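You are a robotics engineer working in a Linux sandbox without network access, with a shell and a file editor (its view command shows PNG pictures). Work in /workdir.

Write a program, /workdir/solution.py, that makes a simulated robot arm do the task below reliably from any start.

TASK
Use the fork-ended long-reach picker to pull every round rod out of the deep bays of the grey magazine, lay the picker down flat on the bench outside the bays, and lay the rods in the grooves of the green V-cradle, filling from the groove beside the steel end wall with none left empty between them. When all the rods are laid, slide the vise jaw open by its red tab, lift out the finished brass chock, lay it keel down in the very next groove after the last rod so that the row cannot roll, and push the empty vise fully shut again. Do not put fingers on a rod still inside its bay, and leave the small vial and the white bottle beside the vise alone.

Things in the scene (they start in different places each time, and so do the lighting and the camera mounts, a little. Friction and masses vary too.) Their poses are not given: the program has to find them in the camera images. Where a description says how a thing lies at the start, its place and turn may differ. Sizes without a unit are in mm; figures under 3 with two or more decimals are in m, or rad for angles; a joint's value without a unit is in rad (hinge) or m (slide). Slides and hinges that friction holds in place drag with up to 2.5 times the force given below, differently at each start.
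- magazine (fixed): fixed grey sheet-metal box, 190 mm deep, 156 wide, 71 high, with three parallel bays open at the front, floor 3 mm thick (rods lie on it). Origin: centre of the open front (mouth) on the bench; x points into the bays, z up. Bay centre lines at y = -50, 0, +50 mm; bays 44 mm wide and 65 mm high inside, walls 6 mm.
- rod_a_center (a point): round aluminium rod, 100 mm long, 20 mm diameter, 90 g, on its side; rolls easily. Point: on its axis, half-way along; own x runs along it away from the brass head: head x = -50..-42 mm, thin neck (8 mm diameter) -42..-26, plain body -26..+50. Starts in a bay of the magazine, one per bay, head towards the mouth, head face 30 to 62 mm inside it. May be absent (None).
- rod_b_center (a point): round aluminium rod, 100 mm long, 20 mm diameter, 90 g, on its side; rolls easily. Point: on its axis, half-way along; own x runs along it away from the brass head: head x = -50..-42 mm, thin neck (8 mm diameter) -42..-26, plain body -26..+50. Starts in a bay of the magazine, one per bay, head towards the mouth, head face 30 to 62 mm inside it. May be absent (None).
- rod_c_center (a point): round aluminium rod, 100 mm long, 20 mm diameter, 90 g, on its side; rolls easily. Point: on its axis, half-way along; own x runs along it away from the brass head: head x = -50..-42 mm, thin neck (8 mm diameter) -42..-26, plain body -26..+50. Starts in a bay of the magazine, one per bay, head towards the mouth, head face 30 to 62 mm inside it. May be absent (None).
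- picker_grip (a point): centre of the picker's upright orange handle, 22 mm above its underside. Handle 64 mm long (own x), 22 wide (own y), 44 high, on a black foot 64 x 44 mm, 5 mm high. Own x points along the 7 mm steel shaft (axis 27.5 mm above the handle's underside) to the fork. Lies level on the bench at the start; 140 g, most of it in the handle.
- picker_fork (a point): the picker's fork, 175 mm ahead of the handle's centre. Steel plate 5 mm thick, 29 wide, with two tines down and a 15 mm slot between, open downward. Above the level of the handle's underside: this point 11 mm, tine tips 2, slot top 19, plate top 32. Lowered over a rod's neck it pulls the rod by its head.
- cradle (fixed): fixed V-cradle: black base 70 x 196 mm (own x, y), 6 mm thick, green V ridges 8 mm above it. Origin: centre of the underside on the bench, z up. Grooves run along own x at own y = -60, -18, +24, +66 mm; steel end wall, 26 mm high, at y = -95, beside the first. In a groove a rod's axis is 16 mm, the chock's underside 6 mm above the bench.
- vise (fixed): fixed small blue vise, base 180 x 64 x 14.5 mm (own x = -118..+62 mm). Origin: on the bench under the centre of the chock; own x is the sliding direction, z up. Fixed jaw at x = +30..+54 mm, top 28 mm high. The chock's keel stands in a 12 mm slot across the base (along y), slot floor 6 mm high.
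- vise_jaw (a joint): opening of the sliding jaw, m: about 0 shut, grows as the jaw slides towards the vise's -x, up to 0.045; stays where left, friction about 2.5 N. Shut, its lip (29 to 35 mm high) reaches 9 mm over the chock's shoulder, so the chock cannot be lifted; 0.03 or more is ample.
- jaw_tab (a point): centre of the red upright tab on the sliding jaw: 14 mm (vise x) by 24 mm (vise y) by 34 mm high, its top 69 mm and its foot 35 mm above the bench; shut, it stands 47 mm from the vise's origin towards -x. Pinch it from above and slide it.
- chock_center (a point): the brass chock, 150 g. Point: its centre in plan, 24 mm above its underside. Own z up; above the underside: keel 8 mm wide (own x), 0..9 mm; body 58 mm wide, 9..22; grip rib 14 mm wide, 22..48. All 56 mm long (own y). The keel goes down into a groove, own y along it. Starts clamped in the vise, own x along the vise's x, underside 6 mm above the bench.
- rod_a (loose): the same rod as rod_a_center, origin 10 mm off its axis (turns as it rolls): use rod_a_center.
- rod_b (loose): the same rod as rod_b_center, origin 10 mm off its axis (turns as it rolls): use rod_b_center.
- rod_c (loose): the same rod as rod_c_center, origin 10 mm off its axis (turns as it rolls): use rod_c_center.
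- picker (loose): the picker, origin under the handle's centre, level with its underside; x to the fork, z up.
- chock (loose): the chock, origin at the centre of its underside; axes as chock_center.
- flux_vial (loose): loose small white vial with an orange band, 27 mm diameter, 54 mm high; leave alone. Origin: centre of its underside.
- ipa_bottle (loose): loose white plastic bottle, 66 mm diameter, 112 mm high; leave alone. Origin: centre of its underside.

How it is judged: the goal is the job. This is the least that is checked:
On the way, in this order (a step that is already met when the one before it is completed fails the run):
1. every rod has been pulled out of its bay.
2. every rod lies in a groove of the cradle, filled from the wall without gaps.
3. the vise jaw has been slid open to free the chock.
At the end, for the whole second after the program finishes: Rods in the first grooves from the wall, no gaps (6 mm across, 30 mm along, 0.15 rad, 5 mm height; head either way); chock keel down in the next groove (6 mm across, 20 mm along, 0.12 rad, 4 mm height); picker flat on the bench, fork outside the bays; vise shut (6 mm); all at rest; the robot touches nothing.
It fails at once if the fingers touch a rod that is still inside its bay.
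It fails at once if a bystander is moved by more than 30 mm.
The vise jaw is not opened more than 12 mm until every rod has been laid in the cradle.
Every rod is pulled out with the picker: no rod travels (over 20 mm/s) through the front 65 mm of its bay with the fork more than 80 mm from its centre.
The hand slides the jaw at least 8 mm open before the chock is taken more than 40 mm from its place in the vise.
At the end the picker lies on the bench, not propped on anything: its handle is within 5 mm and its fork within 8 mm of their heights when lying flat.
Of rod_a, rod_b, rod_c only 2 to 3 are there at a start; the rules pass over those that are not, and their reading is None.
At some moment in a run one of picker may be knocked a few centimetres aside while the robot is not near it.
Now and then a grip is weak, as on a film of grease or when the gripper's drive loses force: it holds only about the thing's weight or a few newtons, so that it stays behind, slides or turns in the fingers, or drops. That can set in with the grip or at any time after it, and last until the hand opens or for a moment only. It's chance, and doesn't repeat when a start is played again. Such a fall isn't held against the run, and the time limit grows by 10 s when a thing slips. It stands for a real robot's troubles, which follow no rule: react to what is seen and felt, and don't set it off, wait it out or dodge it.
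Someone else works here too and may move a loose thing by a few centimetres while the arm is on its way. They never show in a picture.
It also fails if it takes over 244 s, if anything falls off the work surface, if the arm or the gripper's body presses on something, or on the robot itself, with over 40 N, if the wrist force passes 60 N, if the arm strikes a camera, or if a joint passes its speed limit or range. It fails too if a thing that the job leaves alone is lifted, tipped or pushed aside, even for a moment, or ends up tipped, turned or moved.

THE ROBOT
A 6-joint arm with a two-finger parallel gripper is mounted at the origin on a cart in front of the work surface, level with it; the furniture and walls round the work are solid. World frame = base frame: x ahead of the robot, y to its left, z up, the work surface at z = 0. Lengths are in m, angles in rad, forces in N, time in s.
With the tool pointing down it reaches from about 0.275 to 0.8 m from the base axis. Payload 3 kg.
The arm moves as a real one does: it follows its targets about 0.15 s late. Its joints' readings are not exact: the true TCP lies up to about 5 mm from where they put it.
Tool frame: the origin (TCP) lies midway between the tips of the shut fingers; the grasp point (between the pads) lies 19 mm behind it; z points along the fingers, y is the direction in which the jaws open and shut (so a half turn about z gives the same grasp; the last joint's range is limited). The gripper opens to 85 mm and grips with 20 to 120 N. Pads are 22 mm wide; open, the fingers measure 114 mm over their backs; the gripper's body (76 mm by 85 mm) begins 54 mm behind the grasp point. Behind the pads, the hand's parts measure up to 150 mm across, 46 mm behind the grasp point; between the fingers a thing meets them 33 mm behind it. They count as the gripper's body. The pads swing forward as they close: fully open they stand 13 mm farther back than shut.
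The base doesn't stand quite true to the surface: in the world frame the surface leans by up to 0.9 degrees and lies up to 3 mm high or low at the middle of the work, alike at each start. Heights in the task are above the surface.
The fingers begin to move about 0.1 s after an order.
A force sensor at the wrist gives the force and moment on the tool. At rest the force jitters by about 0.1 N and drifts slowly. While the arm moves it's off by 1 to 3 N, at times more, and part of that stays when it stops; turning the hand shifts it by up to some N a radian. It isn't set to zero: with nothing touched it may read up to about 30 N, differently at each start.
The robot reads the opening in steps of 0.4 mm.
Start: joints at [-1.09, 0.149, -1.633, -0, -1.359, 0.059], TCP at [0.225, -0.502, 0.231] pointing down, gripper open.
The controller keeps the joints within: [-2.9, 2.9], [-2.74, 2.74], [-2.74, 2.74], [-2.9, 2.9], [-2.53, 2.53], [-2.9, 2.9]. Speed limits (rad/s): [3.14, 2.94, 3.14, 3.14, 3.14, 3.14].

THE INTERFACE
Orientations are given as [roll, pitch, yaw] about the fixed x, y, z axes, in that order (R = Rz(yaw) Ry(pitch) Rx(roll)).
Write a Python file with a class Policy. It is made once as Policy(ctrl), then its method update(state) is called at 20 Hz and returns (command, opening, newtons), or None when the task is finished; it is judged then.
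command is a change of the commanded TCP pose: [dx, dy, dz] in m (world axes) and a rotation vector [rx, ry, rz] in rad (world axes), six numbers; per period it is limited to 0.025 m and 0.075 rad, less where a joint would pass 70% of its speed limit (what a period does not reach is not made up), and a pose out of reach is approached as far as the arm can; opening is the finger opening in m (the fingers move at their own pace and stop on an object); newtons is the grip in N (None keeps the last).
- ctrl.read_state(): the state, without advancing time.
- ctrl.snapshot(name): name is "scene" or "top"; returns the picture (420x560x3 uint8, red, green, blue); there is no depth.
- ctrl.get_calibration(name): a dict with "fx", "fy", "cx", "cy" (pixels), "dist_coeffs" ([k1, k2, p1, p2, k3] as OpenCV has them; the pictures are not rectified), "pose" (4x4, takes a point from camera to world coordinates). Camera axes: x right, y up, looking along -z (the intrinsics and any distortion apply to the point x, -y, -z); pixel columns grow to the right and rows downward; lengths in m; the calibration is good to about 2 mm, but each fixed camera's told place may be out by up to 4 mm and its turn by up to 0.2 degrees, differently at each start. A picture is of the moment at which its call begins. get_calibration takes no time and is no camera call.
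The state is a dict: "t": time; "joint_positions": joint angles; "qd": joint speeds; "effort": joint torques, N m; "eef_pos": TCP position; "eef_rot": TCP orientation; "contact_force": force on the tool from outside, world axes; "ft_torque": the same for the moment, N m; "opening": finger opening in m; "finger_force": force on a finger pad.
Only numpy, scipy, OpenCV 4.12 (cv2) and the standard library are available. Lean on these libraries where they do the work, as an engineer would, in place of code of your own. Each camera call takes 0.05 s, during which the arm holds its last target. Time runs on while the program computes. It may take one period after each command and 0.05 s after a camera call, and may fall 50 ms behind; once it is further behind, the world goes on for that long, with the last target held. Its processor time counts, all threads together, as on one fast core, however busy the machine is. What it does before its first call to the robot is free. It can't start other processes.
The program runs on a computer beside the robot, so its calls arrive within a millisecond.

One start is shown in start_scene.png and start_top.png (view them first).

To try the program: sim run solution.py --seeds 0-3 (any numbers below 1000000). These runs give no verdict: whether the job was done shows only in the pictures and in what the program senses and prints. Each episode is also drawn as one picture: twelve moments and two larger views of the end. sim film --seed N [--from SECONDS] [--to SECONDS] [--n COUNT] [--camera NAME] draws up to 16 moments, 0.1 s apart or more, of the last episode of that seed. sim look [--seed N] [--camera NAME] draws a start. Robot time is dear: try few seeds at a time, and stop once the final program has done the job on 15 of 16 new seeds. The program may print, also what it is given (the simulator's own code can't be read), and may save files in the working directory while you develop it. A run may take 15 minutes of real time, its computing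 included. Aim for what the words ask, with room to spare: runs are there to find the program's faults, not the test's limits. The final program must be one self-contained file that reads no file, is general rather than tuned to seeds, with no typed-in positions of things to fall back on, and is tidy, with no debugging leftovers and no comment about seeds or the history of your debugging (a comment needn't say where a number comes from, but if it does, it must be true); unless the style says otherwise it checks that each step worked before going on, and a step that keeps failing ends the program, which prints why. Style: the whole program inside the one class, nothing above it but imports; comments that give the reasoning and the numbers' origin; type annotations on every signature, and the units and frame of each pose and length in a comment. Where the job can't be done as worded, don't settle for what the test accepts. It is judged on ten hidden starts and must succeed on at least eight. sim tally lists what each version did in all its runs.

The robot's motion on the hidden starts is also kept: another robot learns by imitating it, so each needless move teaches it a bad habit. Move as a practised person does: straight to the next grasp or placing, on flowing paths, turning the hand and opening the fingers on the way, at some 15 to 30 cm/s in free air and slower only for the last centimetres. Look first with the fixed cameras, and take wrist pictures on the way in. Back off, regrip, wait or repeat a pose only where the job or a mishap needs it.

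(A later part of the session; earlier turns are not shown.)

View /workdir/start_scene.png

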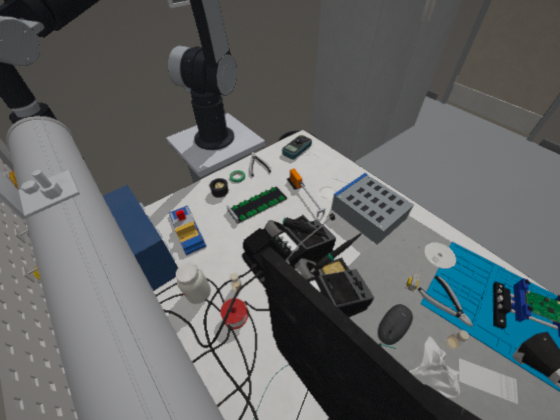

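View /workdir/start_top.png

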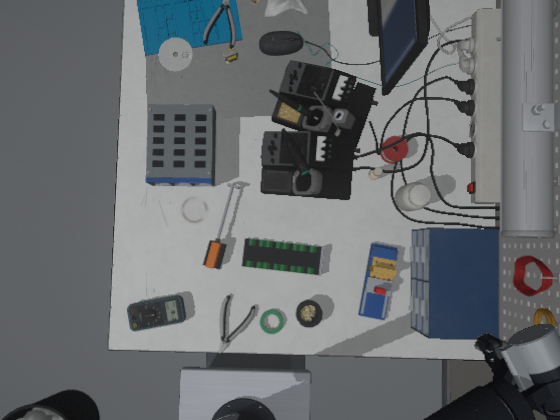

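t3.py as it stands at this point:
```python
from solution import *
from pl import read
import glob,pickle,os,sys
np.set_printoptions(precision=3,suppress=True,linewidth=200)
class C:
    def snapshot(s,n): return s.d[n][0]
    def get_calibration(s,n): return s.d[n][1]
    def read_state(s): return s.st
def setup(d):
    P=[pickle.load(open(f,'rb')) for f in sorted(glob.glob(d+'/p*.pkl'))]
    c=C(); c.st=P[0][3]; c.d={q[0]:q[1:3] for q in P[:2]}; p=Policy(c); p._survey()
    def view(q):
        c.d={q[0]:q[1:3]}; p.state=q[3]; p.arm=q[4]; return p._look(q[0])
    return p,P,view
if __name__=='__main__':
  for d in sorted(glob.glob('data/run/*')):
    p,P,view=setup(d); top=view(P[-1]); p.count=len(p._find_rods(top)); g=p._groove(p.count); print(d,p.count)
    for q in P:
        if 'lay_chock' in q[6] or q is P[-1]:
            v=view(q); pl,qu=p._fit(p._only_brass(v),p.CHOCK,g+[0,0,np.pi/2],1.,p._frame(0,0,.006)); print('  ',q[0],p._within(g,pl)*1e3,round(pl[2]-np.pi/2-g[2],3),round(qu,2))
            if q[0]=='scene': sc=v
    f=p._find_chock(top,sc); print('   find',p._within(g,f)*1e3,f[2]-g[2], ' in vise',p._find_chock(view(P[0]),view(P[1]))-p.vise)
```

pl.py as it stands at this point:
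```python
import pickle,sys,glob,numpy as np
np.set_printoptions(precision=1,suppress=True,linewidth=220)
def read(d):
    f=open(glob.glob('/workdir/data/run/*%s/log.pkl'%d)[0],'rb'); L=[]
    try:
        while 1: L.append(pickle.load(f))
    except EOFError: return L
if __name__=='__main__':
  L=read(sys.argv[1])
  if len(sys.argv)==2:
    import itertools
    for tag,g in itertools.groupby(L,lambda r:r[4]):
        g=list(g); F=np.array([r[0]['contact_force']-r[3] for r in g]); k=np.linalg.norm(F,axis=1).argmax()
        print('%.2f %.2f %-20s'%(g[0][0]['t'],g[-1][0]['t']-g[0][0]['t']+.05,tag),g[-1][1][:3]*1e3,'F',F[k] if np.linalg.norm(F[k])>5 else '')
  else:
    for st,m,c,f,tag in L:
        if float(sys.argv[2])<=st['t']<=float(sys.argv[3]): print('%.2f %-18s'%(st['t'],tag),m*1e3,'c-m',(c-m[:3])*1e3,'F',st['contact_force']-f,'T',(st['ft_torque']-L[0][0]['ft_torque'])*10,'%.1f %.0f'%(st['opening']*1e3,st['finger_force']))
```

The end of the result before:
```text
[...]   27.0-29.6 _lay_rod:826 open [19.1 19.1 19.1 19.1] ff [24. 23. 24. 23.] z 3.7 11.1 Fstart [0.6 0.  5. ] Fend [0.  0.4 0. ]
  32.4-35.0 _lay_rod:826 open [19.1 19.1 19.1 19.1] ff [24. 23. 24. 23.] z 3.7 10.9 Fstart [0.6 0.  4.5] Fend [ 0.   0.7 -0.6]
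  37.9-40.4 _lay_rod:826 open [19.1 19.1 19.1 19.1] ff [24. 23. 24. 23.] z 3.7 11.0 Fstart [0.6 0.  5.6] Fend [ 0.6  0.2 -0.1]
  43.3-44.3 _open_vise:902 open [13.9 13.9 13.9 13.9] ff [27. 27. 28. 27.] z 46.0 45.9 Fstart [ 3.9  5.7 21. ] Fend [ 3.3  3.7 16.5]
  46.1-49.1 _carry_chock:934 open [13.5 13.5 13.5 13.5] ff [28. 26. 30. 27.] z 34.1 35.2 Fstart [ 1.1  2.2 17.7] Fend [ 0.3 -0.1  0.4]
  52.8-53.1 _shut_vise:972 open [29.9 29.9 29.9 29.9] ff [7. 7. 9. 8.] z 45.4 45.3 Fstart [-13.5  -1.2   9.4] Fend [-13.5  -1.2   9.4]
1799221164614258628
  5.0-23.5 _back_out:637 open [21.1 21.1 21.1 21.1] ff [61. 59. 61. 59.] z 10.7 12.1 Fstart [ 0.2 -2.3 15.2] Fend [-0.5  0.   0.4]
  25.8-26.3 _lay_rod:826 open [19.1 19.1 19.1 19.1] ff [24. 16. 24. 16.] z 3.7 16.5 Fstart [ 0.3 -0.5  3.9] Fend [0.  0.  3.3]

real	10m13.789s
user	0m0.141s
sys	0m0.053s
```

```bash
cd /workdir; cat > t4.py <<'E'
from t3 import *
ims=[]
for d in sorted(glob.glob('data/run/*'))[-8:]:
    p,P,view=setup(d); row=[]; rods=[]
    for q in P:
        if q[0]=='scene' and q[6].startswith('_look/_lay_rod') and len(row)<3:
            v=view(q); h=p._pose(); x,y=h[0]-.04,h[1]; area=(x-.07,x+.07,y-.07,y+.07); pl=p._plan(v,.01,area); m=p._tint(pl,'brass')
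            print(d[-6:],[( (b[0][:2]*1e3).round(),round(b[1]*1e6),round(b[2]*1e3)) for b in p._blobs(m,area)])
            row.append(np.hstack([pl[:70,:70],np.dstack([m[:70,:70]]*3)])[::-1,::-1])
    while len(row)<3: row.append(row[0]*0)
    q=[q for q in P if q[0]=='scene'][-1]; v=view(q); x,y=p.vise[:2]; area=(x-.11,x+.03,y-.07,y+.07); pl=p._plan(v,.055,area); m=p._tint(pl,'red'); row.append(np.hstack([pl[:70,:70],np.dstack([m[:70,:70]]*3)])[::-1,::-1])
    print('   tab',[(round(b[1]*1e6)) for b in p._blobs(m,area)])
    ims.append(np.hstack(row))
cv2.imwrite('a.png',np.clip(cv2.resize(np.vstack(ims).astype(np.float32),None,fx=3,fy=3)[...,::-1]*220,0,255).astype(np.uint8))
E
OMP_NUM_THREADS=1 python3 t4.py; python3 pl.py 674719143 4.5 8.2 | cut -c1-170; python3 pl.py 674719143 20.6 21.2
```

View /workdir/a.png

```text
719143 [(array([531.,  90.]), 52, 13)]
719143 [(array([530., 173.]), 48, 16)]
719143 []
   tab [652]
686363 [(array([425.,  99.]), 364, 26), (array([516., 168.]), 148, 21), (array([520., 213.]), 100, 16)]
686363 [(array([462., 104.]), 2268, 69), (array([519., 213.]), 132, 16)]
686363 [(array([523., 263.]), 180, 18)]
   tab [820]
611705 [(array([507., 190.]), 80, 13), (array([499.,  93.]), 76, 13), (array([503., 143.]), 56, 13)]
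611705 []
611705 [(array([502., 144.]), 36, 10)]
   tab [820]
451119 [(array([431.,  89.]), 100, 25)]
451119 []
451119 []
   tab [440]
105232 [(array([526., 122.]), 152, 21), (array([526.,  71.]), 144, 20)]
105232 [(array([526., 123.]), 148, 21)]
105232 [(array([527., 172.]), 128, 20)]
   tab [800]
747479 [(array([546., 165.]), 116, 18), (array([552., 213.]), 104, 18)]
747479 [(array([552., 214.]), 100, 15)]
   tab [220]
989668 [(array([506.,  84.]), 176, 21), (array([513., 133.]), 176, 21), (array([521., 180.]), 124, 18)]
989668 [(array([512., 133.]), 172, 22)]
989668 [(array([521., 183.]), 184, 23)]
   tab [808]
258628 [(array([417., 134.]), 760, 35), (array([496., 206.]), 56, 11)]
258628 [(array([428., 170.]), 1476, 59), (array([488., 201.]), 40, 12)]
258628 [(array([427., 171.]), 1464, 58), (array([488., 202.]), 32, 10)]
   tab [736]
4.50 _take_picker:624   [435.7  97.   10.6  31.9  -1.2] c-m [-0.5  0.3 -0.6] F [0.  0.5 0. ] T [ 0.5  0.4 -0.1] 27.9 0
4.55 _take_picker:624   [435.9  97.   10.8  31.8  -1.6] c-m [-0.6  0.2 -0.8] F [-4.8 -1.4  5.4] T [-2.1  5.3 -0.3] 21.1 59
4.60 _back_out:637      [435.   96.   10.7  31.9  -1.8] c-m [-0.7  0.2 -0.7] F [-0.7  0.3 16.6] T [-0.5  2.7 -0. ] 21.1 61
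4.70 _back_out:637      [435.   96.   10.7  31.9  -1.8] c-m [-0.7  0.2  4.1] F [-0.5  0.1 16.8] T [-1.   2.7 -0. ] 21.1 61
4.75 _back_out:637      [434.9  96.   10.6  31.9  -1.6] c-m [-0.6  0.2  9. ] F [0.9 0.  1. ] T [ 0.2 -0.7 -0. ] 21.1 60
4.80 _back_out:637      [434.9  96.   10.6  31.9  -1.6] c-m [-0.6  0.2 14.2] F [ 0.3 -0.  -1.5] T [ 0.1  0.2 -0.1] 21.5 44
4.85 _probe_bay:655     [434.8  96.   10.8  31.9  -1.6] c-m [-0.5  0.2 18.6] F [ 0.2  0.  -1.5] T [ 0.1  0.3 -0.2] 21.9 10
4.90 _probe_bay:655     [433.8  95.7  12.8  31.9   1. ] c-m [ 0.8  1.9 20.2] F [ 0.2  0.  -1.3] T [ 0.1  0.1 -0.1] 21.9 7
4.95 _probe_bay:655     [432.   95.1  16.5  31.9   5.3] c-m [ 3.6  6.3 18.1] F [-0.7  0.  -1.2] T [ 0.2  0.4 -0.2] 21.9 6
5.00 _probe_bay:655     [430.5  94.9  21.   32.3   7.9] c-m [ 6.4 12.5 14.2] F [-0.6 -1.2 -0.6] T [-0.8  0.4 -0.2] 21.9 5
5.05 _probe_bay:655     [430.1  95.6  25.3  34.1   8.4] c-m [ 8.7 19.3 10.5] F [-1.  -1.4  0. ] T [-1.2  0.9 -0.1] 21.9 4
5.10 _probe_bay:655     [431.3  98.1  29.4  32.    7.1] c-m [ 9.5 25.6  7.3] F [-0.9 -1.1 -0.1] T [-1.4  0.9 -0.2] 21.9 4
5.15 _probe_bay:655     [433.9 102.6  33.2  29.1   4.9] c-m [ 9.2 30.7  4.4] F [ 0.  -2.2  0. ] T [-1.4  0.8 -0.1] 21.9 5
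5.20 _probe_bay:655     [437.2 109.3  37.   25.3   2.7] c-m [ 8.2 33.8  1.6] F [-0.2 -0.5 -0.1] T [-0.5  0.4 -0.1] 19.9 64
5.25 _probe_bay:655     [440.4 117.3  39.5  21.7   3.6] c-m [ 7.4 35.6 -0. ] F [ 0.3  0.  -1.1] T [-0.5  0.5 -0.2] 19.9 64
5.30 _probe_bay:655     [442.9 126.1  40.9  18.1   7.4] c-m [ 7.1 36.2 -0.5] F [-0.3 -0.3 -0.6] T [-0.3  0.4 -0.2] 19.9 64
5.35 _probe_bay:656     [445.1 135.4  41.8  14.3  12.8] c-m [ 6.9 35.3  0. ] F [-0.6 -0.  -0.9] T [-0.2  0.5 -0.1] 19.9 64
5.40 _probe_bay:656     [447.2 145.   42.5  10.3  18.7] c-m [ 7.3 32.9 -0.7] F [-0.  -0.5 -1.1] T [-0.2  0.4 -0.1] 19.9 64
5.45 _probe_bay:656     [449.3 154.5  43.3   6.4  24.4] c-m [ 8.6 28.7 -1.5] F [ 0.4  0.3 -0.6] T [-0.1  0.3 -0.1] 19.9 64
5.50 _probe_bay:656     [451.4 163.5  44.1   2.9  29.5] c-m [10.  22.8 -2.4] F [ 0.   0.2 -0.3] T [ 0.1  0.4 -0.2] 19.9 64
5.55 _probe_bay:656     [453.8 171.6  44.8  -0.1  33.8] c-m [10.7 15.3 -3. ] F [-0.2  0.2 -0. ] T [ 0.4  0.4 -0.2] 19.9 64
5.60 _probe_bay:656     [456.5 178.4  45.2  -2.3  37.2] c-m [10.5  8.5 -3.4] F [0.1 0.  0.5] T [ 0.5  0.4 -0.1] 19.9 64
5.65 _probe_bay:656     [459.6 183.3  45.3  -3.8  39.9] c-m [ 9.   3.6 -3.5] F [-0.4  0.2 -0. ] T [ 0.7  0.2 -0.2] 19.9 64
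5.70 _back_out:637      [462.6 186.1  45.   -5.2  41.9] c-m [ 6.2  0.7 -3.3] F [ 0.1  0.1 -0.4] T [ 0.5 -0.  -0.2] 19.9 64
5.75 _back_out:637      [465.2 187.4  44.5  -6.2  43.7] c-m [ 2.3 -0.5 -2.6] F [ 0.1 -0.5  0. ] T [-0.1 -0.1 -0.2] 19.9 64
5.80 _back_out:637      [466.8 188.1  43.8  -6.4  45.4] c-m [-2.6 -1.2 -1.7] F [0.5 0.3 0.1] T [ 0.  -0.2 -0.2] 19.9 64
5.85 _back_out:637      [467.5 188.4  43.2  -6.6  46.8] c-m [-7.6 -1.5 -0.9] F [ 0.1 -0.3  0.2] T [-0.  -0.3 -0.1] 19.9 64
5.90 _park_picker:696   [467.4 188.4  42.9  -7.4  47.4] c-m [-11.8  -1.4  -0.4] F [-0.3 -0.1  0.1] T [-0.2  0.3 -0.1] 19.9 64
5.95 _park_picker:696   [467.2 188.3  42.8  -9.2  47.7] c-m [-14.9  -1.2   1.2] F [0.9 0.  0.3] T [ 0.3 -0.8 -0.1] 19.9 64
6.00 _park_picker:697   [465.  187.4  42.3 -11.5  49.5] c-m [-14.1  -0.3  -0. ] F [ 1.1 -0.5 -0. ] T [-0.1 -0.9 -0.1] 19.9 64
6.05 _park_picker:697   [460.7 186.4  41.9 -12.7  52. ] c-m [-10.2   0.3   0.4] F [-0.9 -1.  -0.7] T [-0.2 -0.1 -0. ] 19.9 64
6.10 _park_picker:697   [456.2 185.7  42.1 -12.7  53.6] c-m [-6.6  0.   0.2] F [-0.9 -0.3  0.3] T [-0.4  0.5 -0.2] 19.9 64
6.15 _park_picker:697   [452.5 185.5  42.4 -11.7  54.7] c-m [-4.5 -1.4 -0.1] F [-0.2  0.  -0.2] T [-0.2  0.6 -0.1] 19.9 64
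6.20 _park_picker:697   [450.4 185.4  42.8  -9.8  54.8] c-m [-4.4 -3.4 -0.5] F [-0.4  0.4  0.3] T [-0.2  0.5 -0.2] 19.9 64
6.25 _park_picker:697   [449.5 185.4  42.9   2.9  52.8] c-m [-6.  -6.  -0.7] F [0.  0.1 0. ] T [-0.   0.1 -0. ] 19.9 64
6.30 _park_picker:697   [448.6 184.9  42.9  22.5  50.7] c-m [-7.9 -8.5 -0.6] F [0.4 0.4 0. ] T [-0.  -0.2 -0.1] 19.9 64
6.35 _park_picker:697   [446.7 184.   42.7  50.1  49.8] c-m [ -9.1 -10.9  -0.4] F [ 0.9  0.9 -0.4] T [-0.1 -0.2 -0.2] 19.9 64
6.40 _park_picker:697   [444.  182.8  42.5  85.8  49.1] c-m [ -9.9 -13.2  -0.2] F [ 0.3 -0.2 -0.5] T [-0.1  0.  -0.2] 19.9 64
6.45 _park_picker:697   [440.9 181.1  42.3 129.3  47.7] c-m [-10.4 -15.3   0. ] F [0.  0.2 0. ] T [ 0.   0.  -0.2] 19.9 64
6.50 _park_picker:697   [437.8 178.6  42.2 180.5  45. ] c-m [-11.  -16.8   0.1] F [ 0.1 -0.6  0. ] T [-0.2  0.  -0.1] 19.9 64
6.55 _park_picker:697   [434.4 175.9  42.2 237.6  41.8] c-m [-11.4 -18.1   0.1] F [ 0.  -0.1 -0.4] T [-0.3  0.1 -0.1] 19.9 64
6.60 _park_picker:697   [430.7 173.2  42.2 299.1  38.4] c-m [-11.5 -19.4   0.1] F [0.  0.2 0.1] T [-0.4  0.2 -0.1] 19.9 64
6.65 _park_picker:697   [426.8 170.1  42.2 363.3  34.9] c-m [-11.4 -20.2   0.1] F [-0.8  0.2  0.2] T [-0.1  0.3 -0.1] 19.9 64
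6.70 _park_picker:697   [423.  166.5  42.2 428.8  31.1] c-m [-11.2 -20.5   0.1] F [ 0.   0.1 -1.2] T [-0.3  0.3 -0.1] 19.9 64
6.75 _park_picker:697   [419.2 162.7  42.2 495.   27.3] c-m [-10.9 -20.2   0.1] F [-0.1  0.3  0. ] T [-0.4  0.4 -0.1] 19.9 64
6.80 _park_picker:697   [415.4 158.7  42.3 560.9  23.5] c-m [-10.4 -19.7   0. ] F [-0.7  0.   0. ] T [-0.5  0.5 -0.1] 19.9 64
6.85 _park_picker:697   [411.8 154.9  42.3 625.6  19.6] c-m [ -9.6 -18.9  -0. ] F [-1.3 -0.4  0. ] T [-0.6  0.5 -0.1] 19.9 64
6.90 _park_picker:697   [408.2 151.1  42.4 688.   15.9] c-m [ -8.6 -17.8  -0.1] F [-0.5  0.   0.1] T [-0.6  0.5 -0.1] 19.9 64
6.95 _set_down:559      [404.9 147.5  42.4 747.1  12.4] c-m [ -7.4 -16.4  -0.1] F [-0.1  0.2  0.6] T [-0.8  0.7 -0.2] 19.9 64
7.00 _set_down:559      [401.8 144.1  42.5 801.9   9.2] c-m [ -6.  -14.8  -0.2] F [ 0.4  0.3 -0. ] T [-0.8  0.8 -0. ] 19.9 64
7.05 _set_down:559      [399.2 141.   42.6 851.2   6.4] c-m [ -4.4 -12.8  -0.3] F [ 0.3  0.4 -0.5] T [-0.8  0.7 -0.2] 19.9 64
7.10 _set_down:559      [396.9 138.2  42.7 894.    4.1] c-m [ -2.6 -10.5  -0.4] F [-0.3  0.3 -0. ] T [-1.   0.7 -0.1] 19.9 64
7.15 _set_down:559      [395.  135.9  42.8 929.1   2.3] c-m [-0.8 -8.2 -1.4] F [-0.1 -0.5  0.4] T [-1.1  0.7 -0.1] 19.9 64
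7.20 _set_down:559      [393.6 134.1  42.9 955.4   0.9] c-m [ 0.6 -6.4 -2.4] F [-0.4 -0.3  0. ] T [-1.1  0.8 -0.1] 19.9 64
7.25 _set_down:559      [392.8 132.9  42.9 972.4  -0. ] c-m [ 1.5 -5.2 -3.3] F [ 0.  -0.5 -0.4] T [-1.   0.8 -0. ] 19.9 64
7.30 _set_down:559      [392.5 132.2  42.7 982.3  -1. ] c-m [ 1.7 -4.6 -4. ] F [ 0.3  0.  -0.3] T [-0.9  0.8 -0.1] 19.9 64
7.35 _set_down:559      [392.9 131.8  42.2 987.1  -2.3] c-m [ 1.4 -4.1 -4.4] F [ 0.  0. -0.] T [-0.9  0.6 -0. ] 19.9 64
7.40 _set_down:559      [393.5 131.4  41.9 988.9  -4. ] c-m [ 0.8 -3.7 -5. ] F [-0.2 -0.1  0. ] T [-0.8  0.6 -0.1] 19.9 64
7.45 _set_down:559      [394.  131.   41.7 989.2  -5.6] c-m [ 0.2 -3.3 -5.7] F [0. 0. 0.] T [-0.9  0.6 -0.1] 19.9 64
7.50 _set_down:559      [394.5 130.6  41.4 988.9  -7. ] c-m [-0.3 -2.9 -6.3] F [0.  0.1 0.6] T [-1.   0.7 -0. ] 19.9 64
7.55 _set_down:559      [394.9 130.3  40.9 988.4  -8.1] c-m [-0.7 -2.6 -6.7] F [ 0.  -0.1  0.3] T [-0.9  0.7 -0.1] 19.9 64
7.60 _set_down:559      [395.1 129.8  40.  988.2  -7.8] c-m [-0.9 -2.1 -6.7] F [0.  0.  0.2] T [-0.9  0.6  0. ] 19.9 64
7.65 _set_down:559      [395.1 129.1  38.7 988.5  -6.3] c-m [-0.9 -1.4 -6.3] F [-0.   0.1 -0. ] T [-1.   0.6 -0.1] 19.9 64
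7.70 _set_down:559      [395.  128.6  37.2 988.5  -5. ] c-m [-0.7 -0.9 -5.7] F [ 0. -0. -0.] T [-0.9  0.6 -0.1] 19.9 64
7.75 _set_down:559      [394.7 128.2  35.8 988.3  -3.9] c-m [-0.5 -0.6 -5.2] F [0.2 0.  0. ] T [-0.9  0.6 -0.1] 19.9 64
7.80 _set_down:559      [394.6 128.   34.5 988.2  -3. ] c-m [-0.3 -0.3 -4.8] F [0.  0.  0.1] T [-0.9  0.7 -0.1] 19.9 64
7.85 _park_picker:701   [394.6 127.9  33.5 988.3  -2.8] c-m [-0.4 -0.3  2. ] F [-1.5  3.9 16.4] T [ 4.2  4.3 -0.3] 19.9 66
7.90 _park_picker:701   [394.7 128.   33.3 988.4  -2.4] c-m [-0.4 -0.3  2.2] F [-10.3   4.2  58.3] T [ 5.6 22.2 -0.3] 19.9 71
7.95 _park_picker:701   [394.7 128.   33.3 988.4  -2.4] c-m [-0.4 -0.3  2.2] F [-10.1   4.   58.2] T [ 5.7 22.  -0.3] 19.9 71
8.00 _park_picker:701   [394.4 127.8  32.9 988.3  -2. ] c-m [-0.2 -0.1  2.6] F [ 0.9 -0.   1.3] T [-0.6 -0.  -0.1] 25.9 0
8.05 _recover_picker:714 [394.4 127.8  32.9 988.3  -2. ] c-m [-0.2 -0.1  2.6] F [0.9 0.  1.4] T [-0.3  0.1 -0.1] 33.4 0
8.10 _recover_picker:714 [394.4 127.8  32.9 988.3  -2. ] c-m [-0.2 -0.1  4. ] F [ 0.2 -0.4  1. ] T [-0.6  0.3 -0.1] 40.6 0
8.15 _recover_picker:714 [394.2 127.7  32.8 988.3  -1.4] c-m [ 0.1 -0.   7.8] F [ 0.  -0.6  0.3] T [-0.6  0.5 -0.1] 45.0 0
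8.20 _recover_picker:714 [393.4 127.4  32.8 988.3   0.6] c-m [ 0.8  0.3 13.4] F [ 0.  -0.7  0. ] T [-0.7  0.6 -0.1] 45.0 0
20.60 _set_down:559      [394.1 127.   20.3 988.9  -1.1] c-m [-0.1  0.2 -4. ] F [0.4 0.  0. ] T [-0.8  0.6 -0.1] 21.1 64
20.65 _set_down:559      [394.1 127.   19.4 988.9  -1.1] c-m [-0.1  0.2 -4. ] F [0.  0.2 0. ] T [-0.9  0.6 -0.1] 21.1 64
20.70 _set_down:559      [394.1 127.   18.5 988.9  -1. ] c-m [-0.1  0.2 -4. ] F [0. 0. 0.] T [-0.9  0.6 -0.1] 21.1 64
20.75 _set_down:559      [394.1 127.   17.6 988.9  -1.1] c-m [-0.1  0.2 -4. ] F [-0.  0.  0.] T [-0.8  0.6 -0.2] 21.1 64
20.80 _set_down:559      [394.1 127.   16.7 988.9  -1.1] c-m [-0.1  0.2 -4. ] F [ 0. -0.  0.] T [-0.9  0.7 -0.1] 21.1 64
20.85 _set_down:559      [394.1 127.   15.8 988.9  -1.1] c-m [-0.1  0.2 -4. ] F [0.  0.  0.3] T [-0.9  0.7 -0.1] 21.1 64
20.90 _set_down:559      [394.1 127.   14.9 988.9  -1.1] c-m [-0.1  0.2 -4. ] F [0. 0. 0.] T [-0.9  0.6 -0.2] 21.1 64
20.95 _set_down:559      [394.1 127.   14.  988.9  -1.1] c-m [-0.1  0.2 -4. ] F [-0.2  0.5  3.7] T [-0.1  0.6 -0.1] 21.1 64
21.00 _park_picker:701   [394.2 127.2  13.6 989.1  -1.1] c-m [-0.2  0.1  2. ] F [-5.7  4.  40.8] T [-1.8 12.9 -1.2] 21.1 69
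21.05 _park_picker:701   [394.2 127.3  13.5 989.4  -0.8] c-m [-0.2 -0.   2.1] F [-6.   1.2 56. ] T [-8.3 12.5 -1.4] 21.1 71
21.10 _park_picker:701   [394.2 127.3  13.5 989.5  -0.8] c-m [-0.2 -0.   2.1] F [-5.8  0.4 55.9] T [-9.5 12.1 -1.5] 21.1 71
21.15 _park_picker:701   [393.9 127.2  13.2 989.4  -0.6] c-m [0.1 0.1 2.4] F [1.9 0.  2.8] T [-0.1 -0.6 -0.1] 27.1 0
21.20 _recover_picker:714 [393.8 127.2  13.1 989.4  -0.4] c-m [0.2 0.1 2.5] F [ 0.9 -0.2  1.1] T [-0.5  0.1 -0.1] 34.2 0
```

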